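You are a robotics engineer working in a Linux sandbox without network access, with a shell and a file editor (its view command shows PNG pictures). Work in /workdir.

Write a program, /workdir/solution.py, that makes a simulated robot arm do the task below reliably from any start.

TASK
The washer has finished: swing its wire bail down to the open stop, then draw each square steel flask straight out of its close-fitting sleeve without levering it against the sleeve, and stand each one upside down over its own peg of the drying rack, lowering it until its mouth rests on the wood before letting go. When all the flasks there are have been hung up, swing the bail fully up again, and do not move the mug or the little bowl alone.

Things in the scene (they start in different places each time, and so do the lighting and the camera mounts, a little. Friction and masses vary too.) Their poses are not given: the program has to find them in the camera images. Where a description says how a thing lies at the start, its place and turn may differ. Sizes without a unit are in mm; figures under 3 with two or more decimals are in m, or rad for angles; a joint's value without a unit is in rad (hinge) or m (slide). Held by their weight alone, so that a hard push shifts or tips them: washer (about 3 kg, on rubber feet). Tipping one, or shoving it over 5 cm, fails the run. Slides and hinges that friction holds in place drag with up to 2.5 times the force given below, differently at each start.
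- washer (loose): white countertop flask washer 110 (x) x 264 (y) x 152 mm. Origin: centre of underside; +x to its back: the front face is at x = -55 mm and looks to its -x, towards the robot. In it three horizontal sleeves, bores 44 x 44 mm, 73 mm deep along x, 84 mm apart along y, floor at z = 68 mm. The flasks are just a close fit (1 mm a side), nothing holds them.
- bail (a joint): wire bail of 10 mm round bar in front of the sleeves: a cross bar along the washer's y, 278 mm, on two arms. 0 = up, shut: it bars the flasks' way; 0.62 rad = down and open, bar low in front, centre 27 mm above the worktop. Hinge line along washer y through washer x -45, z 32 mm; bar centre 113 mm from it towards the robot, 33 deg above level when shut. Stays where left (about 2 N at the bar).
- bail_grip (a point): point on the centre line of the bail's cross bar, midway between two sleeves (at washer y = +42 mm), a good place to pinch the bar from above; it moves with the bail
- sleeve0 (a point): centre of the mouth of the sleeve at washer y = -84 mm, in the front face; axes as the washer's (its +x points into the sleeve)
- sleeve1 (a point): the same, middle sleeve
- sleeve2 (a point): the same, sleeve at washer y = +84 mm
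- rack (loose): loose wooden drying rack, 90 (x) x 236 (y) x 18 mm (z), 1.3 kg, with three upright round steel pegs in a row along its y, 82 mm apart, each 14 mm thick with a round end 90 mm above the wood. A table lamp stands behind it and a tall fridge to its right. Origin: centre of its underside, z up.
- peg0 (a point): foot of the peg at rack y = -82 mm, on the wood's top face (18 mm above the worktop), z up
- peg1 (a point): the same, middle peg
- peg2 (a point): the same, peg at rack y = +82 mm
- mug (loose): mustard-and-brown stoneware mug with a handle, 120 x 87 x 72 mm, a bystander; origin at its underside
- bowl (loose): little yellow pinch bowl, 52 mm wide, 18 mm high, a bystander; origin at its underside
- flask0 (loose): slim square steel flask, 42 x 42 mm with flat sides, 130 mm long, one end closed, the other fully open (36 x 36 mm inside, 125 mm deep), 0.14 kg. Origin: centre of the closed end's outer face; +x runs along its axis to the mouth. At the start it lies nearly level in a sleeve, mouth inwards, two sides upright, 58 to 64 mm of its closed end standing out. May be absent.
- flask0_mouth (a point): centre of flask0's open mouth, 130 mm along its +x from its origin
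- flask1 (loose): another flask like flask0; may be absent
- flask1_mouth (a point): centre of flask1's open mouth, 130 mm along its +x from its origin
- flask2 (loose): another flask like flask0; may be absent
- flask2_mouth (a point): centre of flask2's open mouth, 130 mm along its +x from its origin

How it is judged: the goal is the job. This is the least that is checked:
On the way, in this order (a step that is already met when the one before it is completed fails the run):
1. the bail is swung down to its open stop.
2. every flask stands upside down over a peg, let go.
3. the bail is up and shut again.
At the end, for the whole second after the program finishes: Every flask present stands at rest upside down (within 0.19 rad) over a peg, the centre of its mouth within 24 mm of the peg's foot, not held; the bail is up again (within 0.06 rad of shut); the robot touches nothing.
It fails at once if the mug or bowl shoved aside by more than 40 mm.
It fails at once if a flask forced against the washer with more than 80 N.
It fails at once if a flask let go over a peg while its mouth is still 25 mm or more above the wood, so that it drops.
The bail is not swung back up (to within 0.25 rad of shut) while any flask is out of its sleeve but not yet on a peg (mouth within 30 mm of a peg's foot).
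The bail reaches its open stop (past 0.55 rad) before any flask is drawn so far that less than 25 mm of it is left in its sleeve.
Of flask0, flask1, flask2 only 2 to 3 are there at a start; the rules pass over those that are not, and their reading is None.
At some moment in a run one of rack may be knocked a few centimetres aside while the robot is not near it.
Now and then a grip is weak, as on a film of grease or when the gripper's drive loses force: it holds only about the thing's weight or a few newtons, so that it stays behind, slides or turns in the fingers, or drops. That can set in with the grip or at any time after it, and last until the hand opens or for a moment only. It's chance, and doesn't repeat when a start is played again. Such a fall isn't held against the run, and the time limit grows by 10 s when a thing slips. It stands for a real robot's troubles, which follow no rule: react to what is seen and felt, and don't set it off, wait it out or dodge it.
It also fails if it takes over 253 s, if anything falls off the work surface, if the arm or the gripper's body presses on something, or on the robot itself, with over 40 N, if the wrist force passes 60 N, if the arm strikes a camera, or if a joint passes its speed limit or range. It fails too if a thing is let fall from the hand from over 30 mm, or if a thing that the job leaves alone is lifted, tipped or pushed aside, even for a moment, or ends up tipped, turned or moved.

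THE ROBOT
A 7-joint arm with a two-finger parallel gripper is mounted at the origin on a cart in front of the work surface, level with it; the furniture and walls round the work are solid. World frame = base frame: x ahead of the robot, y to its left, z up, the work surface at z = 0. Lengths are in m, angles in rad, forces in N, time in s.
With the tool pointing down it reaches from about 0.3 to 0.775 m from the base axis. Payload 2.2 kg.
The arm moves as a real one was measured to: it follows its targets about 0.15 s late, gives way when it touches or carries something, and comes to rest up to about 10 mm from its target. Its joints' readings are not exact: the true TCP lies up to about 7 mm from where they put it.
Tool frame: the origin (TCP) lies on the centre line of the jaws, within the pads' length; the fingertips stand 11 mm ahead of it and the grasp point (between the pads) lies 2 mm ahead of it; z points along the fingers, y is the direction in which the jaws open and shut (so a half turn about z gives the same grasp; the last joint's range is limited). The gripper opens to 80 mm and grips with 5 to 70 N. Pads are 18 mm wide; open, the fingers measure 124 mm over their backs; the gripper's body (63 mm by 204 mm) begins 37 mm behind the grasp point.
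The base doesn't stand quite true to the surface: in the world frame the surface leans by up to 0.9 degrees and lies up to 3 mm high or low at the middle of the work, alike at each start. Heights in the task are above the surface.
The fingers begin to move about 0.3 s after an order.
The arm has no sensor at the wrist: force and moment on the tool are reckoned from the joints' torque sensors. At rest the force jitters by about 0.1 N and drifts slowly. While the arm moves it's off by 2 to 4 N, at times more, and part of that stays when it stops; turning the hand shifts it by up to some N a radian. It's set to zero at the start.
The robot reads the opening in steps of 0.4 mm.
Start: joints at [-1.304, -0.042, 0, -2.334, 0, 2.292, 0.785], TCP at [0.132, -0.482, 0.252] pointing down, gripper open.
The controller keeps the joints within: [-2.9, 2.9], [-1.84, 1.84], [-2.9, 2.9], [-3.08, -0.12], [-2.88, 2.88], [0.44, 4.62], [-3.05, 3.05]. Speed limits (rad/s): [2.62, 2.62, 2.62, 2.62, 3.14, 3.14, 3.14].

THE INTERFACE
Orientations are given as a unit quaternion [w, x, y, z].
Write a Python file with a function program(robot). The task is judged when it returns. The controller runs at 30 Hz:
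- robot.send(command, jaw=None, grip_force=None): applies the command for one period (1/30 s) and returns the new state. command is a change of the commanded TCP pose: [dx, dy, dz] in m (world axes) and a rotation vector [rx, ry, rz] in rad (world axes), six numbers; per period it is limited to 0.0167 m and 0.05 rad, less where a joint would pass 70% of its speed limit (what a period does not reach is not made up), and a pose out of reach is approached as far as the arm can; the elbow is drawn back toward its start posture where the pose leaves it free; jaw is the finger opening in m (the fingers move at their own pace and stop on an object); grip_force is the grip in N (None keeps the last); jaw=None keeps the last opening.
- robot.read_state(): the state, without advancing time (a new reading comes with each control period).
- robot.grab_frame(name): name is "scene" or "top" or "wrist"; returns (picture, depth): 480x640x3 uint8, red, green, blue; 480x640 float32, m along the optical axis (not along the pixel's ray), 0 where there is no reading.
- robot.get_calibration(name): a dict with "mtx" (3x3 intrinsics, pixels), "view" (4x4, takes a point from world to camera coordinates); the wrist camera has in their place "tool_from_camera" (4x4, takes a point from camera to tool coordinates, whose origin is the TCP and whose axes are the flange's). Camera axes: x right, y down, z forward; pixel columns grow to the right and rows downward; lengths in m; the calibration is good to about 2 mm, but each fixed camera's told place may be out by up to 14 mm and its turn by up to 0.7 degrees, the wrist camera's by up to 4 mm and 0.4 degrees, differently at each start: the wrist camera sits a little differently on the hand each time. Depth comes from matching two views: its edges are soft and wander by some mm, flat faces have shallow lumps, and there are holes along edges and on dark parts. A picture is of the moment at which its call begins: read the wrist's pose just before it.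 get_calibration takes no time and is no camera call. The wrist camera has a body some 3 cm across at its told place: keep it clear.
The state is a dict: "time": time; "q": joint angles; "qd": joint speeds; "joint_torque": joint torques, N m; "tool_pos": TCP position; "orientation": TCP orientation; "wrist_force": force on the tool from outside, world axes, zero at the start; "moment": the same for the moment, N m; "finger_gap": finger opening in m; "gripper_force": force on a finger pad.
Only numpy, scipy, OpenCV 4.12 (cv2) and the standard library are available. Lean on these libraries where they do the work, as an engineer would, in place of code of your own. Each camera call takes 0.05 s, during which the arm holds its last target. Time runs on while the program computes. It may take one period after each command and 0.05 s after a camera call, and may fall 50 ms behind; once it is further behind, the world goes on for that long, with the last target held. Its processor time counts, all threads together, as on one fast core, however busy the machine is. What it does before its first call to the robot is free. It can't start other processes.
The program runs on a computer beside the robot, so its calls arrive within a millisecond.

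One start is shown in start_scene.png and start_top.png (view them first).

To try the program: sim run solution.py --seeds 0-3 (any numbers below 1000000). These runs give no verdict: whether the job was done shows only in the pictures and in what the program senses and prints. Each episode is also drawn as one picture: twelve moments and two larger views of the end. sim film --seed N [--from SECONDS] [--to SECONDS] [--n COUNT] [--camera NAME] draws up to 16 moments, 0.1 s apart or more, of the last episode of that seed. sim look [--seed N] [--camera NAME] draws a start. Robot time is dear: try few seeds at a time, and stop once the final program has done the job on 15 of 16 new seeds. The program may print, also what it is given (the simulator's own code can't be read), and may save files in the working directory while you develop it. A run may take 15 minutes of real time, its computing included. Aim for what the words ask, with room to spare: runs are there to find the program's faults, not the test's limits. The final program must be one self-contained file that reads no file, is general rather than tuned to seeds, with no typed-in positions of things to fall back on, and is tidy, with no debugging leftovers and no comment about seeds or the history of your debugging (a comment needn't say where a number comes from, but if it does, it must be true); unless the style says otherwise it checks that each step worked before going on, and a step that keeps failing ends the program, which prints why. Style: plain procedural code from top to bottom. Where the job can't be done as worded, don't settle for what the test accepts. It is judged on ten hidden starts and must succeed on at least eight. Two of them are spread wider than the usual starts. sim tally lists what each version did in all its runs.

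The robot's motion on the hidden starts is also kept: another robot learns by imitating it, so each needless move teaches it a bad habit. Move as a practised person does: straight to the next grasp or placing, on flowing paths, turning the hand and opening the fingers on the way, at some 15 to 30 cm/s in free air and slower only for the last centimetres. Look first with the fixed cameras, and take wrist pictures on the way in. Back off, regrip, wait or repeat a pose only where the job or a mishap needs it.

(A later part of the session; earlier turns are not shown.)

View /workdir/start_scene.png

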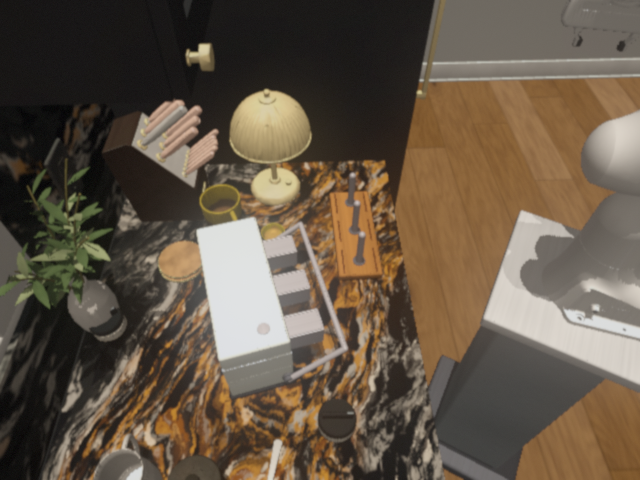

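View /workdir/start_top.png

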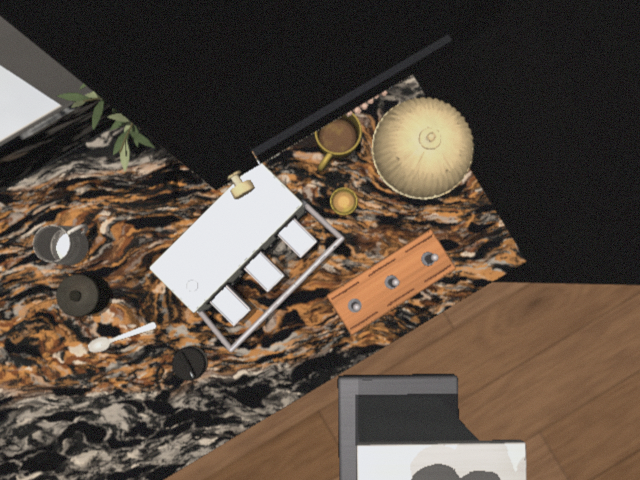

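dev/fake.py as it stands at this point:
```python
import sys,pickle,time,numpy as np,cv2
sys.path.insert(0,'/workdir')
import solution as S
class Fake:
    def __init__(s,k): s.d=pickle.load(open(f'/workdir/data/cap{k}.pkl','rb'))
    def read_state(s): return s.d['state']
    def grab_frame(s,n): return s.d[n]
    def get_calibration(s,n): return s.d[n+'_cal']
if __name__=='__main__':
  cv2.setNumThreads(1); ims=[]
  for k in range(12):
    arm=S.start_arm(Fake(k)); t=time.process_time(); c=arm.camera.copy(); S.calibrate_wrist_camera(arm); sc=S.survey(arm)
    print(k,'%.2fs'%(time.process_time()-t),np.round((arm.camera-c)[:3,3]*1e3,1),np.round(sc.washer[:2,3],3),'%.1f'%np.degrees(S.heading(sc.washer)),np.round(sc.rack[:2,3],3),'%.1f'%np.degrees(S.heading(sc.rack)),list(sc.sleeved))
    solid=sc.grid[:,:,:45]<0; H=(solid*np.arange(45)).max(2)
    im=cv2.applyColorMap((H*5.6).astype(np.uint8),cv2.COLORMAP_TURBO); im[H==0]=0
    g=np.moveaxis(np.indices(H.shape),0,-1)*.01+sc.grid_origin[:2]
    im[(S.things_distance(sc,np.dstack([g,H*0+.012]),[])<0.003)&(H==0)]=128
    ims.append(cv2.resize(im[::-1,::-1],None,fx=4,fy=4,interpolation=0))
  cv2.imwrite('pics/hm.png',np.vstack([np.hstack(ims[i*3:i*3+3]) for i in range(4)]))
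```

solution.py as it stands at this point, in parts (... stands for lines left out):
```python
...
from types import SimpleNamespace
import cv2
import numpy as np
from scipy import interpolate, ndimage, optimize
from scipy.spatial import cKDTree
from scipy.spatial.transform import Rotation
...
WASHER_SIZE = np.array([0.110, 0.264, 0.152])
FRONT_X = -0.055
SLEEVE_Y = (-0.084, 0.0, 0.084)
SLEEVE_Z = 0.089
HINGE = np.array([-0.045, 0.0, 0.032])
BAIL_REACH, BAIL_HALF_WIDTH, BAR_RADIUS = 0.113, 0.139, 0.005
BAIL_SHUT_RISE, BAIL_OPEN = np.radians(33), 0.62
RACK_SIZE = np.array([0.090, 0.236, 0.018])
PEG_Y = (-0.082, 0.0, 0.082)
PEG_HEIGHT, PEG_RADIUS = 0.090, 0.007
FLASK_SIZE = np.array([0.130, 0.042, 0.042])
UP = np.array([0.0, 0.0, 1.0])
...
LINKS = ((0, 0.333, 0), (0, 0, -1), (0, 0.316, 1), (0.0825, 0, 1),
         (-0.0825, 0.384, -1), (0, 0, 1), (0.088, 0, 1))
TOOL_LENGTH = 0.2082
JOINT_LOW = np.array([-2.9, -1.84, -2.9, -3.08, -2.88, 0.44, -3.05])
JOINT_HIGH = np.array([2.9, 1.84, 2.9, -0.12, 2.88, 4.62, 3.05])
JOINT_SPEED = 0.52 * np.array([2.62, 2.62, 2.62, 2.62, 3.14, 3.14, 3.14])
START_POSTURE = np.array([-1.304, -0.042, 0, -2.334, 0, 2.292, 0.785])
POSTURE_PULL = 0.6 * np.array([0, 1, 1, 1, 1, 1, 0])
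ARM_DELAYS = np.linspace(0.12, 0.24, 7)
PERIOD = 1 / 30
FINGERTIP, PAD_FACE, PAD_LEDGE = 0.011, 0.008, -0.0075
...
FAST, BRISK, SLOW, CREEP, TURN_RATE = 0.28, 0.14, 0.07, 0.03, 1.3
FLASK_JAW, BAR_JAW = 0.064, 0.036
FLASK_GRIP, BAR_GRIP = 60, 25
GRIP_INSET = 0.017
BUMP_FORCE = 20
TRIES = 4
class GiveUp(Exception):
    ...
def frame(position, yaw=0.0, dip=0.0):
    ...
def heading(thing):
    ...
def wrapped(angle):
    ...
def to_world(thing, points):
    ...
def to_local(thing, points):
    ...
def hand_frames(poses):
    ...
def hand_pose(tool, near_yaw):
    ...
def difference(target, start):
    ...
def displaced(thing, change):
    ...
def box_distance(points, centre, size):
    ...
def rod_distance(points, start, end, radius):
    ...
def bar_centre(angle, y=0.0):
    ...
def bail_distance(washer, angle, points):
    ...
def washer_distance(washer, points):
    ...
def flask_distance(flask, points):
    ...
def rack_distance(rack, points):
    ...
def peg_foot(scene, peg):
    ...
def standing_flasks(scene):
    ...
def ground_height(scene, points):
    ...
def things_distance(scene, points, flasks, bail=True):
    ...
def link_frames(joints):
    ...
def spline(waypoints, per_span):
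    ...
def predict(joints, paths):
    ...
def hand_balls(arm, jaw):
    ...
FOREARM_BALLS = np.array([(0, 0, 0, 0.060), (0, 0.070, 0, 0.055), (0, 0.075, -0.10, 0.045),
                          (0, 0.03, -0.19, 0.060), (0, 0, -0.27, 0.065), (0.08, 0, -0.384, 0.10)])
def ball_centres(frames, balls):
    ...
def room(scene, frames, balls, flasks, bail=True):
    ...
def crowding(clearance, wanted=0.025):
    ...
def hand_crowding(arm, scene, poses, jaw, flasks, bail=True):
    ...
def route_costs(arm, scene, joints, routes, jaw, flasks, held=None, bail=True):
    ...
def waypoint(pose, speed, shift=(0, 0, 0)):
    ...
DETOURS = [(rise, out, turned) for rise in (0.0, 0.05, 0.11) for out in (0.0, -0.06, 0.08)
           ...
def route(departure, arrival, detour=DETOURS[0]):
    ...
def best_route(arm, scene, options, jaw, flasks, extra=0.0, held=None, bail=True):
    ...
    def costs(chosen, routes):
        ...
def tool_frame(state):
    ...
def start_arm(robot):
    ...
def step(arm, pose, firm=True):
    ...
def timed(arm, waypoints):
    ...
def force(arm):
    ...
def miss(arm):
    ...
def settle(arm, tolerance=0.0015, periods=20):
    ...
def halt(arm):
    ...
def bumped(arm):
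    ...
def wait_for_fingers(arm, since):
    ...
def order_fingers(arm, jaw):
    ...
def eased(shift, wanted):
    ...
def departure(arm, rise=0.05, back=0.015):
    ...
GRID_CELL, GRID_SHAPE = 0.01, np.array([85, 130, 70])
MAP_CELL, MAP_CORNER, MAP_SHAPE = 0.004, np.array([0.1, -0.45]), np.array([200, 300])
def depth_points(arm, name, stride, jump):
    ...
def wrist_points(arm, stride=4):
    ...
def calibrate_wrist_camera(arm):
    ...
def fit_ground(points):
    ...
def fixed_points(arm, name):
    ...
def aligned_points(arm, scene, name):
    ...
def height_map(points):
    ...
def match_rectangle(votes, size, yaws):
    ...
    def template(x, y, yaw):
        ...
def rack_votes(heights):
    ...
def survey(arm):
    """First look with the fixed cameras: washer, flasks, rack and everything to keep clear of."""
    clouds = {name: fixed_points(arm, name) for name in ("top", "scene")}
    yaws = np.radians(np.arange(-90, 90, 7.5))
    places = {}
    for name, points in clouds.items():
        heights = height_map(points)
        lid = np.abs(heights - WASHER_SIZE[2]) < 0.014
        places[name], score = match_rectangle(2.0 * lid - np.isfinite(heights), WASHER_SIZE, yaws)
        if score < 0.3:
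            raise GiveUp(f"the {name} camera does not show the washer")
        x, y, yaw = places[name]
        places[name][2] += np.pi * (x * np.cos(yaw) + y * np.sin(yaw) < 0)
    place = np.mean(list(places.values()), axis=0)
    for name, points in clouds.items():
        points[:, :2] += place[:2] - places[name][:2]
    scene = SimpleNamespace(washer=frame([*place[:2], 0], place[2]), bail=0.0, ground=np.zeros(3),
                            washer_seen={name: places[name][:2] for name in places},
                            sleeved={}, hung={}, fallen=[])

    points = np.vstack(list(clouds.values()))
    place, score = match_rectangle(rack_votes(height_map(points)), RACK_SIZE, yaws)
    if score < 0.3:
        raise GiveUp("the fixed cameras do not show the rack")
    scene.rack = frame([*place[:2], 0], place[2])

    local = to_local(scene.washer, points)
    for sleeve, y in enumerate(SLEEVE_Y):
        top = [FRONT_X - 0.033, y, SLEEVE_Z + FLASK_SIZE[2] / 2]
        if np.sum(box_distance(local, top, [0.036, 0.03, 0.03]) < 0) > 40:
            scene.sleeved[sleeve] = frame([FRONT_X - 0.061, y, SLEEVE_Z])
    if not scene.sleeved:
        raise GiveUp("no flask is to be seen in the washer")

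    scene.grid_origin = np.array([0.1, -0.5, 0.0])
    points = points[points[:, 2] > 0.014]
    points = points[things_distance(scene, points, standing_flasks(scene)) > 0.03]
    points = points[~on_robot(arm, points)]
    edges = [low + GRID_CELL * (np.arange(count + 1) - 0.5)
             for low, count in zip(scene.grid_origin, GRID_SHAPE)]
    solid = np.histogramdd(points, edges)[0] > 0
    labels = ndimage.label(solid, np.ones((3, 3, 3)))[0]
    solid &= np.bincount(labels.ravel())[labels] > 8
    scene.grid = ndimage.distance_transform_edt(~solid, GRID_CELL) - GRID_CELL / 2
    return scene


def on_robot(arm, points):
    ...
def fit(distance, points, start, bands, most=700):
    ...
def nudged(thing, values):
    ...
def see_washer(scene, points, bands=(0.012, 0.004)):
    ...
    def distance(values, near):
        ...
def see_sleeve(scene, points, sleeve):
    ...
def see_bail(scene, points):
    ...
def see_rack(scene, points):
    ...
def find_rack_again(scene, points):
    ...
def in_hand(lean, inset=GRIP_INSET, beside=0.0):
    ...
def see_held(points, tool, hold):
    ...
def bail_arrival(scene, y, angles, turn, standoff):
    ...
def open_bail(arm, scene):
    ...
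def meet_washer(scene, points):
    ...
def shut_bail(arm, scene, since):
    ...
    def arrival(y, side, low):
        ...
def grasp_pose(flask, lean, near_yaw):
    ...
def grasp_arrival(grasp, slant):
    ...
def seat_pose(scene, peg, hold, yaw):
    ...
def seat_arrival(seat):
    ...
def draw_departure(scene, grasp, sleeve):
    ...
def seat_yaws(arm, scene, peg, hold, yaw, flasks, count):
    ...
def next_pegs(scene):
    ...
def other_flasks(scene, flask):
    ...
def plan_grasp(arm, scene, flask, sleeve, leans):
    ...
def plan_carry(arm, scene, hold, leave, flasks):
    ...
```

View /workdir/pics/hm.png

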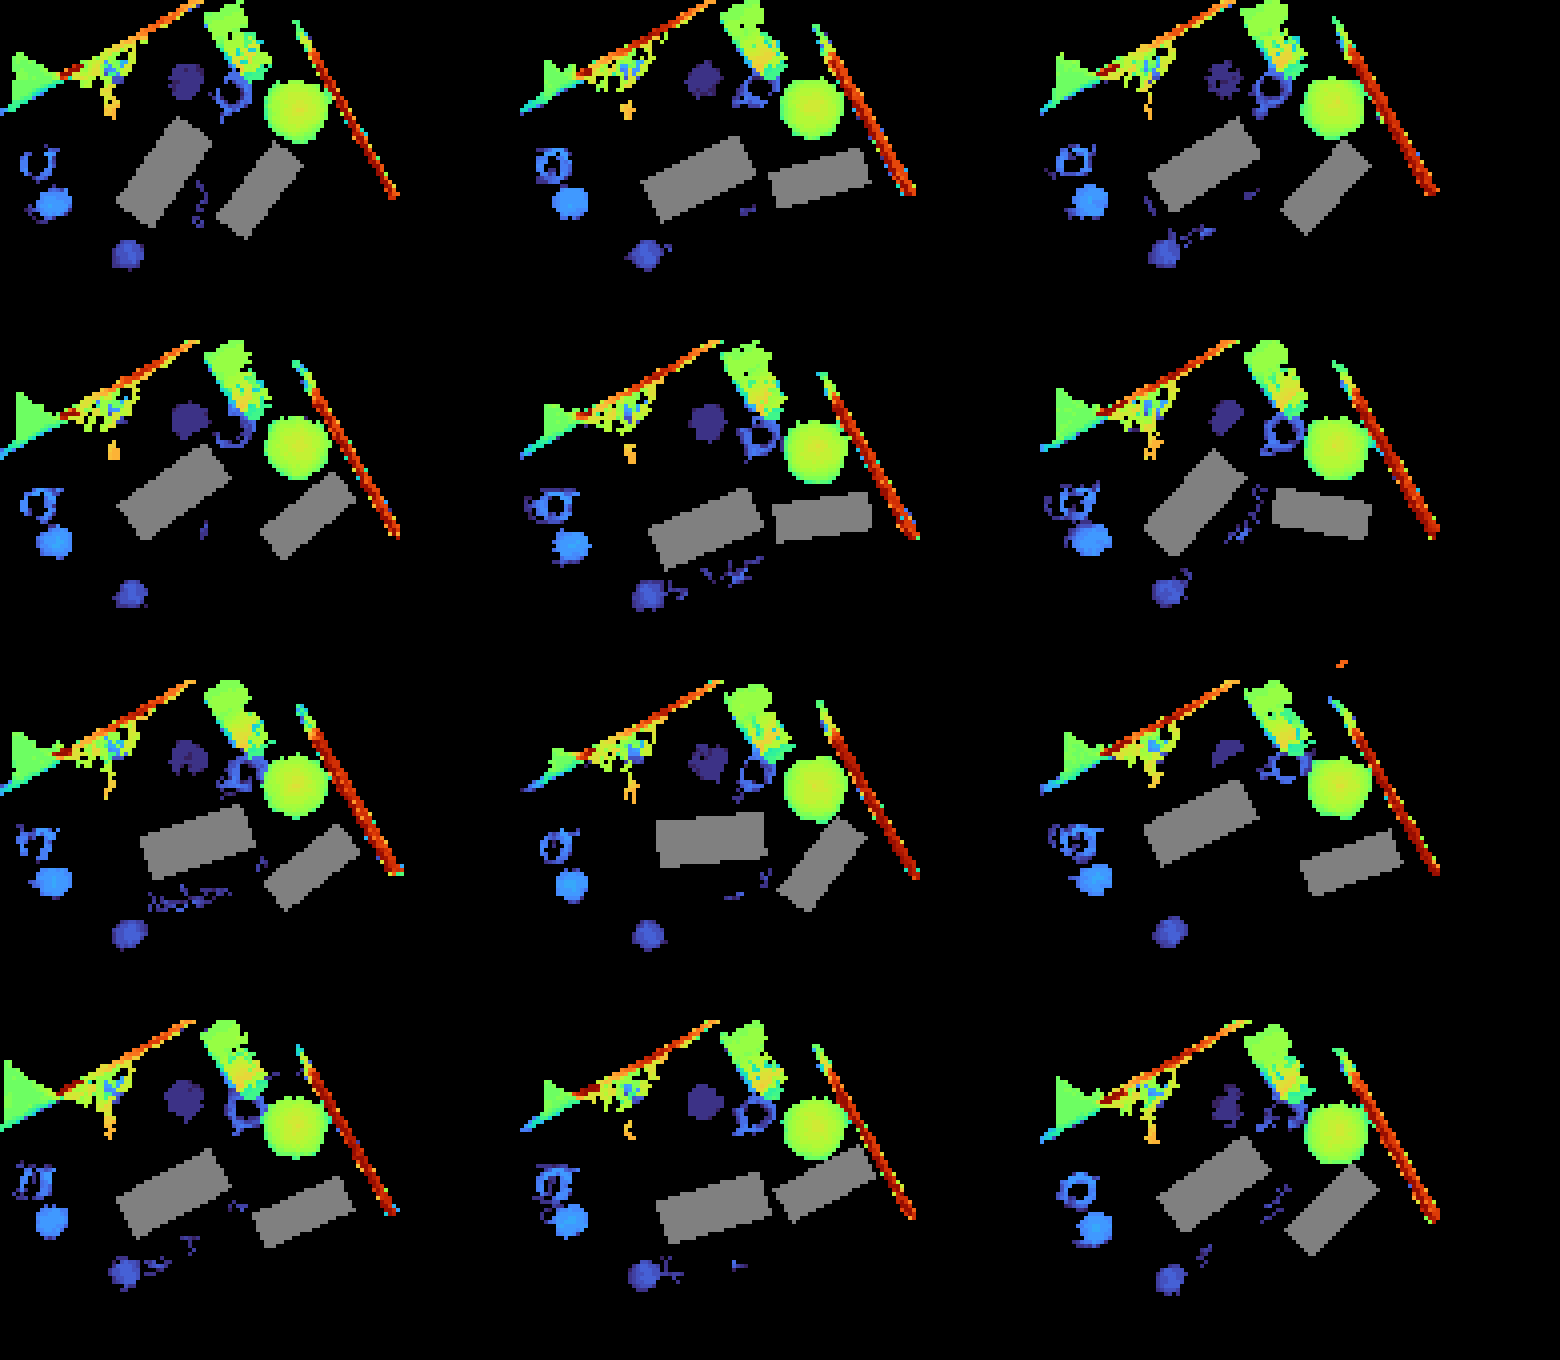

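```bash
cd /workdir; python3 - <<'E'
s=open('solution.py').read()
s=s.replace("""    points = points[~on_robot(arm, points)]
""","""    under_bail = box_distance(to_local(scene.washer, points), [-0.12, 0, 0.06], [0.14, 0.32, 0.12]) < 0
    points = points[~under_bail & ~on_robot(arm, points)]
""")
open('solution.py','w').write(s)
E
cat > dev/plantest.py <<'E'
from fake import *
from multiprocessing import Pool
np.set_printoptions(precision=2,suppress=True,linewidth=200)
def go(arm,way):
    p=S.spline(way,8)[None]; tr,sec,dx,miss=S.predict(arm.state['q'],p); arm.state=dict(arm.state,q=tr[0,-1]); arm.pose=way[-1,:6].copy(); return sec.sum(),dx[0]
def detail(arm,sc,way,jaw,fl,bail=True):
    p=S.spline(way,8); t=S.hand_frames(p)
    return [int(S.room(sc,t,b,fl,bail).min()*1e3) for b in S.hand_balls(arm,jaw)]
def run(a):
    k,leans=a
    cv2.setNumThreads(1); out=[]
    arm=S.start_arm(Fake(k)); sc=S.survey(arm); sc.count=len(sc.sleeved)
    angles=np.linspace(-.03,.65,5); places = [(y, (0, pitch, 0)) for y in (-0.042, 0.0, 0.042, 0.084, 0.115) for pitch in (0.1, 0.2)]
    t=time.process_time()
    c,way,cost=S.best_route(arm,sc,[(S.departure(arm,0,0),S.bail_arrival(sc,y,angles,tu,.016)) for y,tu in places],.064,S.standing_flasks(sc),bail=False)
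    out.append(f'{k} bail {places[c]} cost {cost:.1f} {detail(arm,sc,way,.064,S.standing_flasks(sc),False)} T,dex {np.array(go(arm,way))} cpu {time.process_time()-t:.2f}'); sc.bail=.62
    for sl in sorted(sc.sleeved):
        fl=sc.washer@sc.sleeved[sl]; t=time.process_time()
        lean,way,cost=S.plan_grasp(arm,sc,fl,sl,np.radians(leans)); t1=time.process_time()-t
        d1=detail(arm,sc,way,.064,S.standing_flasks(sc)); r1=go(arm,way)
        leave=S.draw_departure(sc,arm.pose,sl); del sc.sleeved[sl]; t=time.process_time()
        peg,way,c2=S.plan_carry(arm,sc,(lean,),leave,S.standing_flasks(sc)); t2=time.process_time()-t
        d2=detail(arm,sc,way,.042,S.standing_flasks(sc)); r2=go(arm,way)
        out.append(f'   sl{sl} lean {np.degrees(lean):.0f} cost {cost:.1f} {d1} {np.array(r1)} | peg {peg} yaw {np.degrees(way[-1,3]):.0f} cost {c2:.1f} {d2} {np.array(r2)} q {arm.state["q"]} cpu {t1:.2f} {t2:.2f}')
        sc.hung[peg]=np.linalg.inv(sc.rack)@S.hand_frames(arm.pose)@S.in_hand(lean)
    return '\n'.join(out)
if __name__=='__main__':
  with Pool(4) as p: print('\n'.join(p.map(run,[(k,eval(sys.argv[1])) for k in range(12)])))
E
OMP_NUM_THREADS=1 python3 dev/plantest.py "[12,18,24,32,45,60]"
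```

```text
0 bail (-0.042, (0, 0.1, 0)) cost 7.4 [14, 17, 4, 31] T,dex [4.67 0.17] cpu 0.41
   sl0 lean 18 cost 8.3 [-3, 12, 4, 31] [1.22 0.14] | peg 0 yaw 115 cost 4.6 [18, 12, 18, 26] [4.16 0.13] q [ 0.61  0.52 -0.11 -2.13 -1.31  1.85  0.27] cpu 0.40 0.28
   sl1 lean 18 cost 8.6 [7, 12, 18, 26] [2.32 0.13] | peg 1 yaw 115 cost 4.7 [18, 12, 18, 23] [4.17 0.09] q [ 0.74  0.47 -0.07 -2.21 -1.19  1.77  0.32] cpu 0.36 0.26
   sl2 lean 18 cost 7.9 [8, 12, 18, 23] [2.32 0.1 ] | peg 2 yaw 123 cost 4.4 [25, 17, 18, 37] [4.22 0.07] q [ 0.86  0.4   0.   -2.33 -1.19  1.75  0.39] cpu 0.37 0.28
1 bail (0.0, (0, 0.1, 0)) cost 5.4 [25, 17, 14, 45] T,dex [4.72 0.11] cpu 0.37
   sl0 lean 18 cost 9.1 [-3, 12, 16, 45] [1.37 0.08] | peg 1 yaw 135 cost 6.4 [25, 14, 18, 33] [4.61 0.05] q [ 0.39  0.32  0.01 -2.48 -1.82  1.99  0.43] cpu 0.47 0.30
   sl2 lean 18 cost 9.7 [8, 12, 18, 33] [2.95 0.1 ] | peg 2 yaw 167 cost 5.3 [25, 27, 18, 57] [5.08 0.07] q [ 0.54  0.22 -0.09 -2.63 -2.36  2.11  0.59] cpu 0.37 0.28
2 bail (-0.042, (0, 0.2, 0)) cost 6.3 [18, 24, 9, 45] T,dex [4.69 0.11] cpu 0.37
   sl0 lean 24 cost 7.0 [-3, 12, 9, 45] [1.28 0.08] | peg 1 yaw 93 cost 4.4 [18, 12, 24, 29] [4.14 0.07] q [ 0.53  0.49 -0.03 -2.11 -0.97  1.72  0.29] cpu 0.48 0.30
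   sl1 lean 24 cost 7.3 [8, 12, 24, 29] [2.36 0.09] | peg 2 yaw 85 cost 4.1 [25, 36, 24, 31] [4.07 0.08] q [ 0.8   0.5  -0.16 -2.1  -0.69  1.63  0.34] cpu 0.38 0.29
3 bail (-0.042, (0, 0.2, 0)) cost 6.2 [18, 24, 9, 45] T,dex [4.64 0.13] cpu 0.40
   sl0 lean 24 cost 7.6 [-3, 12, 9, 45] [1.21 0.08] | peg 0 yaw 160 cost 5.0 [18, 12, 24, 50] [4.99 0.1 ] q [-0.01  0.3   0.01 -2.42 -2.67  2.38  0.58] cpu 0.31 0.27
   sl1 lean 24 cost 9.5 [7, 12, 24, 50] [3.24 0.1 ] | peg 1 yaw 160 cost 4.9 [18, 12, 24, 51] [4.92 0.09] q [ 0.24  0.21 -0.07 -2.58 -2.49  2.3   0.56] cpu 0.37 0.28
   sl2 lean 24 cost 8.3 [8, 12, 24, 51] [3.26 0.1 ] | peg 2 yaw 80 cost 4.2 [24, 36, 24, 29] [4.17 0.09] q [ 0.72  0.54 -0.22 -2.04 -0.7   1.65  0.29] cpu 0.27 0.20
4 bail (0.042, (0, 0.2, 0)) cost 7.2 [18, 24, 9, 45] T,dex [4.83 0.06] cpu 0.35
   sl0 lean 12 cost 12.1 [-3, 13, 9, 45] [1.51 0.06] | peg 0 yaw 131 cost 7.8 [18, 8, 13, 28] [4.7  0.05] q [ 0.32  0.36 -0.1  -2.48 -1.98  1.95  0.52] cpu 0.39 0.30
   sl1 lean 12 cost 12.1 [7, 8, 13, 28] [2.84 0.11] | peg 1 yaw 163 cost 6.6 [18, 11, 13, 49] [5.15 0.06] q [ 0.38  0.27 -0.12 -2.64 -2.55  1.99  0.68] cpu 0.39 0.30
   sl2 lean 12 cost 113.6 [8, 11, 13, 49] [3.36 0.14] | peg 2 yaw 179 cost 8.0 [18, 6, 13, 49] [5.52 0.09] q [ 0.48  0.26 -0.11 -2.66 -2.73  1.99  0.72] cpu 0.38 0.29
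5 bail (0.0, (0, 0.2, 0)) cost 4.8 [27, 24, 26, 55] T,dex [4.79 0.14] cpu 0.30
   sl0 lean 18 cost 7.4 [-3, 12, 18, 55] [1.29 0.13] | peg 0 yaw 116 cost 5.0 [14, 11, 18, 38] [4.25 0.13] q [ 0.46  0.38 -0.08 -2.37 -1.5   1.92  0.37] cpu 0.48 0.31
   sl2 lean 24 cost 7.7 [8, 12, 24, 42] [2.47 0.09] | peg 1 yaw 108 cost 4.4 [25, 20, 21, 49] [4.32 0.09] q [ 0.69  0.47 -0.2  -2.16 -1.14  1.91  0.23] cpu 0.37 0.28
6 bail (-0.042, (0, 0.2, 0)) cost 6.1 [18, 22, 9, 45] T,dex [4.49 0.08] cpu 0.37
   sl0 lean 18 cost 10.0 [-3, 12, 9, 45] [1.29 0.08] | peg 0 yaw 159 cost 6.8 [18, 10, 18, 38] [5.16 0.06] q [ 0.07  0.26 -0.06 -2.55 -2.7   2.19  0.65] cpu 0.40 0.29
   sl1 lean 18 cost 11.2 [7, 12, 18, 38] [3.5  0.09] | peg 1 yaw 159 cost 5.8 [18, 12, 18, 44] [5.12 0.07] q [ 0.3   0.19 -0.09 -2.7  -2.49  2.11  0.63] cpu 0.39 0.29
   sl2 lean 18 cost 9.2 [8, 12, 18, 44] [3.45 0.12] | peg 2 yaw 111 cost 4.5 [25, 22, 18, 42] [4.51 0.08] q [ 0.73  0.36 -0.12 -2.41 -1.2   1.81  0.4 ] cpu 0.40 0.29
7 bail (-0.042, (0, 0.2, 0)) cost 6.2 [18, 24, 9, 45] T,dex [4.64 0.08] cpu 0.39
   sl0 lean 24 cost 114.5 [-3, 12, 9, 45] [1.43 0.06] | peg 0 yaw 162 cost 108.0 [17, 12, 10, 43] [5.84 0.06] q [ 0.07  0.28 -0.01 -2.45 -2.65  2.37  0.58] cpu 0.39 0.29
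   sl1 lean 12 cost 11.6 [7, 12, 10, 43] [3.54 0.17] | peg 1 yaw -142 cost 5.5 [18, 13, 13, 49] [5.08 0.13] q [ 0.06  0.28 -0.24 -2.65  2.26  1.88  1.  ] cpu 0.39 0.30
   sl2 lean 24 cost 9.0 [8, 12, 24, 58] [3.26 0.13] | peg 2 yaw 122 cost 4.8 [25, 21, 24, 65] [4.75 0.11] q [ 0.59  0.24  0.01 -2.53 -1.38  1.95  0.39] cpu 0.39 0.29
8 bail (-0.042, (0, 0.2, 0)) cost 6.4 [18, 24, 9, 45] T,dex [4.82 0.12] cpu 0.36
   sl0 lean 24 cost 7.3 [-3, 12, 9, 45] [1.18 0.09] | peg 1 yaw 143 cost 4.7 [18, 12, 24, 38] [4.71 0.11] q [ 0.24  0.21  0.01 -2.59 -2.07  2.18  0.45] cpu 0.48 0.29
   sl1 lean 18 cost 9.1 [8, 12, 18, 53] [2.91 0.18] | peg 2 yaw 103 cost 4.4 [25, 30, 18, 57] [4.36 0.14] q [ 0.73  0.47 -0.15 -2.22 -1.07  1.74  0.33] cpu 0.40 0.28
9 bail (-0.042, (0, 0.2, 0)) cost 6.2 [18, 24, 9, 45] T,dex [4.61 0.09] cpu 0.39
   sl0 lean 18 cost 8.7 [-3, 12, 9, 45] [1.28 0.09] | peg 0 yaw 144 cost 5.8 [18, 12, 18, 38] [4.82 0.07] q [ 0.13  0.24  0.01 -2.6  -2.28  2.09  0.55] cpu 0.39 0.28
   sl1 lean 18 cost 10.1 [7, 12, 18, 38] [3.08 0.1 ] | peg 1 yaw 144 cost 5.3 [18, 12, 18, 43] [4.76 0.07] q [ 0.42  0.22 -0.05 -2.65 -2.04  2.03  0.53] cpu 0.36 0.28
   sl2 lean 18 cost 8.7 [8, 12, 18, 43] [3.05 0.12] | peg 2 yaw 112 cost 4.5 [25, 24, 18, 36] [4.46 0.09] q [ 0.82  0.4  -0.15 -2.35 -1.15  1.8   0.37] cpu 0.38 0.29
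10 bail (0.084, (0, 0.1, 0)) cost 5.7 [25, 17, 14, 45] T,dex [4.98 0.09] cpu 0.33
   sl0 lean 12 cost 117.4 [-3, 13, 13, 45] [1.61 0.08] | peg 1 yaw -156 cost 8.2 [18, 13, 13, 26] [5.43 0.04] q [ 0.12  0.33 -0.2  -2.55  2.6   1.98  0.98] cpu 0.47 0.32
   sl1 lean 12 cost 114.6 [8, 13, 13, 34] [3.45 0.1 ] | peg 2 yaw -148 cost 8.1 [13, 6, 13, 49] [5.33 0.06] q [ 0.26  0.28 -0.21 -2.64  2.6   1.95  0.95] cpu 0.38 0.28
11 bail (-0.042, (0, 0.2, 0)) cost 6.2 [18, 24, 9, 44] T,dex [4.6  0.11] cpu 0.40
   sl0 lean 24 cost 8.0 [-3, 12, 9, 44] [1.28 0.08] | peg 0 yaw 160 cost 5.4 [18, 12, 17, 47] [4.94 0.07] q [ 0.02  0.25  0.08 -2.51 -2.55  2.31  0.54] cpu 0.39 0.28
   sl1 lean 24 cost 8.8 [7, 12, 17, 41] [3.22 0.08] | peg 1 yaw 96 cost 4.3 [18, 12, 24, 31] [4.16 0.07] q [ 0.6   0.45 -0.12 -2.19 -1.    1.8   0.29] cpu 0.38 0.25
   sl2 lean 24 cost 7.5 [8, 12, 24, 37] [2.44 0.08] | peg 2 yaw 88 cost 4.2 [25, 36, 24, 34] [4.13 0.07] q [ 0.83  0.46 -0.2  -2.17 -0.74  1.69  0.33] cpu 0.39 0.32
```

```bash
cd /workdir; cat > dev/plantest.py <<'E'
from fake import *
from multiprocessing import Pool
np.set_printoptions(precision=2,suppress=True,linewidth=200)
def go(arm,way):
    p=S.spline(way,8)[None]; tr,sec,dx,miss=S.predict(arm.state['q'],p); arm.state=dict(arm.state,q=tr[0,-1]); arm.pose=way[-1,:6].copy()
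    sl=np.minimum(tr[0]-S.JOINT_LOW,S.JOINT_HIGH-tr[0]).min(0)
    return f'T{sec.sum():.1f} dx{dx[0]:.2f} miss{miss[0]:.3f} slack{sl.min():.2f}@{sl.argmin()+1}'
def detail(arm,sc,way,jaw,fl,bail=True,held=None):
    p=S.spline(way,6); t=S.hand_frames(p)
    o=[int(S.room(sc,t[2:],b,fl,bail).min()*1e3) for b in S.hand_balls(arm,jaw)]
    F=S.link_frames(S.predict(arm.state['q'],p[None])[0][0])[:,4]
    o+=[int(S.room(sc,F,S.FOREARM_BALLS,fl).min()*1e3),int(S.rod_distance(S.ball_centres(F,S.FOREARM_BALLS[:2]),0*S.UP,.33*S.UP,.13).min()*1e3)]
    if held is not None: o.append(int(S.room(sc,(t@held)[p[:,6]>S.BRISK],np.array([(x, 0, 0, 0.024) for x in np.linspace(0.02, 0.11, 4)]),fl).min()*1e3))
    return o
def run(a):
    k,leans=a
    cv2.setNumThreads(1); out=[]
    arm=S.start_arm(Fake(k)); sc=S.survey(arm); sc.count=len(sc.sleeved)
    angles=np.linspace(-.03,.65,5); places = [(y, (0, pitch, 0)) for y in (-0.042, 0.0, 0.042, 0.084, 0.115) for pitch in (0.1, 0.2)]
    t=time.process_time()
    c,way,cost=S.best_route(arm,sc,[(S.departure(arm,0,0),S.bail_arrival(sc,y,angles,tu,.016)) for y,tu in places],.064,S.standing_flasks(sc),bail=False)
    out.append(f'{k} bail {places[c]} cost {cost:.1f} {detail(arm,sc,way,.064,S.standing_flasks(sc),False)} {go(arm,way)}'); sc.bail=.62
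    for sl in sorted(sc.sleeved):
        fl=sc.washer@sc.sleeved[sl]; t=time.process_time()
        lean,way,cost=S.plan_grasp(arm,sc,fl,sl,np.radians(leans)); t1=time.process_time()-t
        d1=detail(arm,sc,way,.064,S.standing_flasks(sc)); r1=go(arm,way)
        leave=S.draw_departure(sc,arm.pose,sl); del sc.sleeved[sl]; t=time.process_time()
        peg,way,c2=S.plan_carry(arm,sc,(lean,),leave,S.standing_flasks(sc)); t2=time.process_time()-t
        d2=detail(arm,sc,way,.042,S.standing_flasks(sc),held=S.in_hand(lean)); r2=go(arm,way)
        out.append(f'   sl{sl} lean {np.degrees(lean):.0f} cost {cost:.1f} {d1} {r1} | peg {peg} yaw {np.degrees(way[-1,3]):.0f} cost {c2:.1f} {d2} {r2}')
        sc.hung[peg]=np.linalg.inv(sc.rack)@S.hand_frames(arm.pose)@S.in_hand(lean)
    return '\n'.join(out)
if __name__=='__main__':
  with Pool(4) as p: print('\n'.join(p.map(run,[(k,eval(sys.argv[1])) for k in eval(sys.argv[2])])))
E
for l in "[12,18,24,32]" "[5]" "[40]" "[60]"; do echo $l; OMP_NUM_THREADS=1 python3 dev/plantest.py $l "[4,6,7,10]"; done
```

```text
[12,18,24,32]
4 bail (0.042, (0, 0.2, 0)) cost 7.2 [18, 24, 9, 45, 102, 129] T4.8 dx0.06 miss0.006 slack0.18@4
   sl0 lean 12 cost 12.1 [7, 13, 13, 49, 108, 150] T1.5 dx0.06 miss0.003 slack0.25@4 | peg 0 yaw 131 cost 7.8 [25, 8, 20, 28, 162, 126, 15] T4.7 dx0.05 miss0.007 slack0.21@4
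   sl1 lean 12 cost 12.1 [7, 13, 13, 49, 151, 174] T2.8 dx0.11 miss0.006 slack0.43@4 | peg 1 yaw 163 cost 6.6 [23, 11, 20, 65, 180, 131, 14] T5.1 dx0.06 miss0.014 slack0.27@4
   sl2 lean 12 cost 113.6 [8, 13, 13, 49, 187, 132] T3.4 dx0.14 miss0.013 slack0.33@5 | peg 2 yaw 179 cost 8.0 [18, 6, 20, 72, 194, 102, 14] T5.5 dx0.09 miss0.014 slack0.15@5
6 bail (-0.042, (0, 0.2, 0)) cost 6.1 [18, 22, 9, 45, 109, 138] T4.5 dx0.08 miss0.004 slack0.21@4
   sl0 lean 18 cost 10.0 [7, 12, 18, 57, 110, 173] T1.3 dx0.08 miss0.002 slack0.39@4 | peg 0 yaw 159 cost 6.8 [25, 10, 21, 38, 116, 147, 17] T5.2 dx0.06 miss0.016 slack0.18@5
   sl1 lean 18 cost 11.2 [7, 12, 18, 57, 117, 156] T3.5 dx0.09 miss0.014 slack0.18@5 | peg 1 yaw 159 cost 5.8 [25, 13, 21, 44, 194, 118, 18] T5.1 dx0.07 miss0.013 slack0.34@4
   sl2 lean 18 cost 9.2 [9, 12, 18, 57, 194, 120] T3.4 dx0.12 miss0.013 slack0.30@4 | peg 2 yaw 111 cost 4.5 [25, 22, 31, 42, 177, 180, 18] T4.5 dx0.08 miss0.007 slack0.46@4
7 bail (-0.042, (0, 0.2, 0)) cost 6.2 [18, 24, 9, 45, 104, 131] T4.6 dx0.08 miss0.005 slack0.19@4
   sl0 lean 24 cost 114.5 [7, 12, 24, 58, 111, 176] T1.4 dx0.06 miss0.002 slack0.45@4 | peg 0 yaw 162 cost 108.0 [17, 22, 10, 43, 104, 140, 17] T5.8 dx0.06 miss0.019 slack0.21@7
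   sl1 lean 12 cost 11.6 [7, 13, 13, 49, 109, 181] T3.5 dx0.17 miss0.017 slack0.23@5 | peg 1 yaw -142 cost 5.5 [23, 21, 20, 53, 55, 189, 14] T5.1 dx0.13 miss0.009 slack0.37@4
   sl2 lean 24 cost 9.0 [8, 12, 24, 58, 55, 182] T3.3 dx0.13 miss0.013 slack0.35@4 | peg 2 yaw 122 cost 4.8 [25, 21, 42, 66, 164, 168, 20] T4.7 dx0.11 miss0.009 slack0.49@4
10 bail (0.084, (0, 0.1, 0)) cost 5.7 [25, 17, 14, 45, 104, 147] T5.0 dx0.09 miss0.009 slack0.23@4
   sl0 lean 12 cost 117.4 [7, 13, 13, 49, 108, 174] T1.6 dx0.08 miss0.001 slack0.33@4 | peg 1 yaw -156 cost 8.2 [25, 21, 20, 25, 46, 96, 12] T5.4 dx0.04 miss0.014 slack0.17@4
   sl1 lean 12 cost 114.6 [8, 13, 13, 30, 46, 193] T3.4 dx0.10 miss0.012 slack0.28@5 | peg 2 yaw -148 cost 8.1 [13, 6, 20, 73, 96, 124, 13] T5.3 dx0.06 miss0.014 slack0.27@4
[5]
4 bail (0.042, (0, 0.2, 0)) cost 7.2 [18, 24, 9, 45, 102, 129] T4.8 dx0.06 miss0.006 slack0.18@4
   sl0 lean 5 cost 116.5 [7, 14, 5, 40, 108, 154] T1.6 dx0.06 miss0.003 slack0.31@4 | peg 0 yaw 139 cost 10.3 [24, 1, 8, 27, 124, 153, 13] T4.8 dx0.12 miss0.009 slack0.26@4
   sl1 lean 5 cost 16.2 [7, 14, 5, 40, 124, 157] T2.9 dx0.19 miss0.009 slack0.45@4 | peg 1 yaw 163 cost 9.2 [21, 6, 8, 63, 150, 127, 13] T5.2 dx0.13 miss0.015 slack0.32@4
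   sl2 lean 5 cost 116.3 [8, 14, 5, 40, 141, 128] T3.2 dx0.19 miss0.014 slack0.32@4 | peg 2 yaw 179 cost 9.3 [18, 8, 8, 67, 154, 99, 13] T5.5 dx0.15 miss0.014 slack0.15@5
6 bail (-0.042, (0, 0.2, 0)) cost 6.1 [18, 22, 9, 45, 109, 138] T4.5 dx0.08 miss0.004 slack0.21@4
   sl0 lean 5 cost 16.9 [7, 14, 5, 40, 110, 173] T1.2 dx0.08 miss0.002 slack0.39@4 | peg 0 yaw 159 cost 12.0 [24, 1, 8, 13, 105, 147, 14] T5.2 dx0.14 miss0.016 slack0.18@5
   sl1 lean 5 cost 14.6 [7, 14, 5, 37, 105, 161] T3.2 dx0.20 miss0.016 slack0.19@5 | peg 1 yaw -153 cost 7.4 [19, 18, 8, 39, 87, 161, 15] T5.4 dx0.16 miss0.012 slack0.29@4
   sl2 lean 5 cost 13.2 [8, 14, 5, 40, 67, 152] T3.4 dx0.18 miss0.013 slack0.27@4 | peg 2 yaw 111 cost 6.5 [25, 22, 8, 39, 116, 219, 15] T4.6 dx0.18 miss0.006 slack0.54@4
7 bail (-0.042, (0, 0.2, 0)) cost 6.2 [18, 24, 9, 45, 104, 131] T4.6 dx0.08 miss0.005 slack0.19@4
   sl0 lean 5 cost 222.0 [7, 14, 5, 40, 111, 190] T1.2 dx0.09 miss0.002 slack0.46@4 | peg 0 yaw -166 cost 113.5 [24, -2, 8, 47, 46, 172, 12] T5.6 dx0.11 miss0.017 slack0.12@5
   sl1 lean 5 cost 15.1 [7, 14, 5, 40, 46, 207] T3.4 dx0.19 miss0.015 slack0.12@5 | peg 1 yaw -142 cost 7.4 [16, 17, 8, 45, 48, 182, 13] T5.1 dx0.17 miss0.009 slack0.35@4
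   sl2 lean 5 cost 13.3 [8, 14, 5, 40, 48, 178] T3.2 dx0.19 miss0.014 slack0.35@4 | peg 2 yaw 122 cost 6.8 [25, 21, 8, 66, 142, 178, 14] T4.8 dx0.21 miss0.007 slack0.53@4
10 bail (0.084, (0, 0.1, 0)) cost 5.7 [25, 17, 14, 45, 104, 147] T5.0 dx0.09 miss0.009 slack0.23@4
   sl0 lean 5 cost 119.6 [7, 14, 5, 40, 108, 161] T1.6 dx0.11 miss0.001 slack0.29@4 | peg 1 yaw -164 cost 9.7 [24, 18, 8, 25, 67, 138, 11] T5.5 dx0.10 miss0.017 slack0.07@5
   sl1 lean 5 cost 221.0 [8, 14, 5, 40, 60, 193] T3.5 dx0.14 miss0.015 slack0.08@5 | peg 2 yaw -156 cost 9.5 [15, 19, 8, 67, 116, 162, 11] T5.4 dx0.11 miss0.017 slack0.07@5
[40]
4 bail (0.042, (0, 0.2, 0)) cost 7.2 [18, 24, 9, 45, 102, 129] T4.8 dx0.06 miss0.006 slack0.18@4
   sl0 lean 40 cost 220.3 [6, 13, 32, 56, 108, 103] T2.8 dx0.03 miss0.008 slack0.17@4 | peg 0 yaw 139 cost 113.1 [25, 20, 48, 73, 96, 41, 22] T7.8 dx0.02 miss0.229 slack0.12@4
   sl1 lean 40 cost 214.7 [6, 13, 42, 56, 104, 99] T3.3 dx0.06 miss0.013 slack0.10@4 | peg 1 yaw 147 cost 218.4 [25, 30, 59, 50, 133, 69, 21] T8.1 dx0.01 miss1.042 slack0.00@5
   sl2 lean 40 cost 432.6 [8, 13, 42, 56, 43, 240] T4.7 dx0.02 miss0.463 slack0.00@5 | peg 2 yaw 179 cost 218.8 [15, 7, 69, 67, 125, 56, 21] T6.3 dx0.02 miss0.495 slack0.17@1
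6 bail (-0.042, (0, 0.2, 0)) cost 6.1 [18, 22, 9, 45, 109, 138] T4.5 dx0.08 miss0.004 slack0.21@4
   sl0 lean 40 cost 326.9 [6, 13, 32, 52, 110, 98] T2.0 dx0.05 miss0.009 slack0.09@4 | peg 0 yaw 151 cost 216.6 [25, -3, 25, 60, 80, 104, 21] T6.2 dx0.01 miss0.082 slack0.20@4
   sl1 lean 40 cost 118.2 [7, 13, 42, 56, 88, 138] T3.4 dx0.03 miss0.016 slack0.22@4 | peg 1 yaw 95 cost 109.5 [25, 20, 42, 41, 133, 124, 21] T5.1 dx0.02 miss0.082 slack0.26@4
   sl2 lean 40 cost 11.2 [8, 13, 42, 52, 124, 207] T2.6 dx0.04 miss0.015 slack0.45@4 | peg 2 yaw 111 cost 7.4 [25, 22, 69, 61, 124, 156, 19] T4.7 dx0.04 miss0.010 slack0.35@4
7 bail (-0.042, (0, 0.2, 0)) cost 6.2 [18, 24, 9, 45, 104, 131] T4.6 dx0.08 miss0.005 slack0.19@4
   sl0 lean 40 cost 320.5 [6, 13, 32, 56, 108, 94] T2.6 dx0.04 miss0.036 slack0.18@4 | peg 0 yaw 162 cost 9.0 [17, 30, 22, 66, 82, 95, 22] T5.7 dx0.03 miss0.020 slack0.25@4
   sl1 lean 40 cost 315.8 [6, 13, 42, 56, 84, 201] T4.1 dx0.04 miss0.036 slack0.41@4 | peg 1 yaw 130 cost 212.3 [25, 27, 18, 46, 39, 199, 21] T6.0 dx0.01 miss0.439 slack0.00@7
   sl2 lean 40 cost 421.0 [8, 13, 42, 56, 39, 304] T3.6 dx0.07 miss0.040 slack0.00@5 | peg 2 yaw 122 cost 6.6 [25, 21, 69, 73, 62, 305, 21] T5.1 dx0.07 miss0.016 slack0.08@6
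10 bail (0.084, (0, 0.1, 0)) cost 5.7 [25, 17, 14, 45, 104, 147] T5.0 dx0.09 miss0.009 slack0.23@4
   sl0 lean 40 cost 222.5 [7, 13, 19, 56, 108, 90] T2.8 dx0.04 miss0.017 slack0.14@4 | peg 1 yaw 156 cost 113.1 [25, 32, 44, 45, 120, 28, 21] T6.2 dx0.02 miss0.138 slack0.06@4
   sl1 lean 40 cost 123.2 [8, 13, 42, 56, 120, 140] T3.4 dx0.03 miss0.015 slack0.22@4 | peg 2 yaw 196 cost 218.9 [17, 11, 69, 68, 79, 96, 21] T7.6 dx0.02 miss0.427 slack0.00@5
[60]
4 bail (0.042, (0, 0.2, 0)) cost 7.2 [18, 24, 9, 45, 102, 129] T4.8 dx0.06 miss0.006 slack0.18@4
   sl0 lean 60 cost 225.6 [7, 12, 32, 59, 45, 43] T2.7 dx0.03 miss0.014 slack0.02@4 | peg 0 yaw 147 cost 215.0 [25, 20, 74, 71, 45, 25, 20] T8.3 dx0.04 miss0.741 slack0.04@6
   sl1 lean 60 cost 418.6 [7, 12, 52, 59, 134, 154] T3.7 dx0.06 miss0.647 slack0.00@5 | peg 1 yaw 139 cost 214.1 [25, 30, 65, 83, 47, 116, 21] T7.1 dx0.03 miss0.862 slack0.00@1
   sl2 lean 60 cost 218.0 [8, 12, 52, 59, 46, 148] T3.4 dx0.07 miss0.813 slack0.00@5 | peg 2 yaw 179 cost 213.8 [16, 6, 80, 104, 34, 152, 21] T6.3 dx0.04 miss0.901 slack0.00@5
6 bail (-0.042, (0, 0.2, 0)) cost 6.1 [18, 22, 9, 45, 109, 138] T4.5 dx0.08 miss0.004 slack0.21@4
   sl0 lean 60 cost 539.4 [7, -2, 32, 30, 61, 97] T2.3 dx0.06 miss0.023 slack0.09@4 | peg 0 yaw 119 cost 122.2 [25, -11, 43, 30, 58, 80, 21] T6.9 dx0.02 miss0.239 slack0.03@6
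   sl1 lean 60 cost 317.8 [7, 4, 52, 59, 42, 130] T3.6 dx0.04 miss0.055 slack0.20@4 | peg 1 yaw 95 cost 110.7 [25, 18, 48, 49, 42, 93, 21] T5.0 dx0.02 miss0.081 slack0.21@4
   sl2 lean 60 cost 215.1 [8, 12, 52, 59, 43, 148] T2.8 dx0.03 miss0.023 slack0.28@4 | peg 2 yaw 63 cost 106.6 [23, 25, 24, 83, 42, 131, 21] T4.6 dx0.04 miss0.036 slack0.33@4
7 bail (-0.042, (0, 0.2, 0)) cost 6.2 [18, 24, 9, 45, 104, 131] T4.6 dx0.08 miss0.005 slack0.19@4
   sl0 lean 60 cost 321.1 [7, 12, 32, 59, 72, 96] T2.8 dx0.03 miss0.148 slack0.23@4 | peg 0 yaw 170 cost 110.3 [25, 21, 53, 65, 41, 72, 21] T5.7 dx0.02 miss0.037 slack0.20@4
   sl1 lean 60 cost 317.5 [7, 12, 52, 59, 41, 203] T4.1 dx0.04 miss0.026 slack0.23@6 | peg 1 yaw 130 cost 211.2 [25, 40, 45, 86, 57, 181, 21] T5.5 dx0.05 miss0.295 slack0.00@7
   sl2 lean 60 cost 315.6 [8, 12, 52, 59, 84, 218] T4.2 dx0.06 miss0.963 slack0.00@5 | peg 2 yaw 74 cost 109.0 [25, 23, 30, 71, 48, 330, 21] T5.6 dx0.07 miss0.784 slack0.00@5
10 bail (0.084, (0, 0.1, 0)) cost 5.7 [25, 17, 14, 45, 104, 147] T5.0 dx0.09 miss0.009 slack0.23@4
   sl0 lean 60 cost 321.6 [7, 12, 19, 59, 53, 64] T2.8 dx0.05 miss0.029 slack0.09@4 | peg 1 yaw 148 cost 116.1 [25, 21, 55, 69, 53, 8, 21] T7.3 dx0.01 miss0.433 slack0.04@4
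   sl1 lean 60 cost 220.9 [8, 12, 52, 59, 51, 101] T3.5 dx0.07 miss0.020 slack0.10@4 | peg 2 yaw 156 cost 117.5 [25, 1, 35, 104, 46, 66, 21] T7.8 dx0.01 miss0.520 slack0.00@7
```

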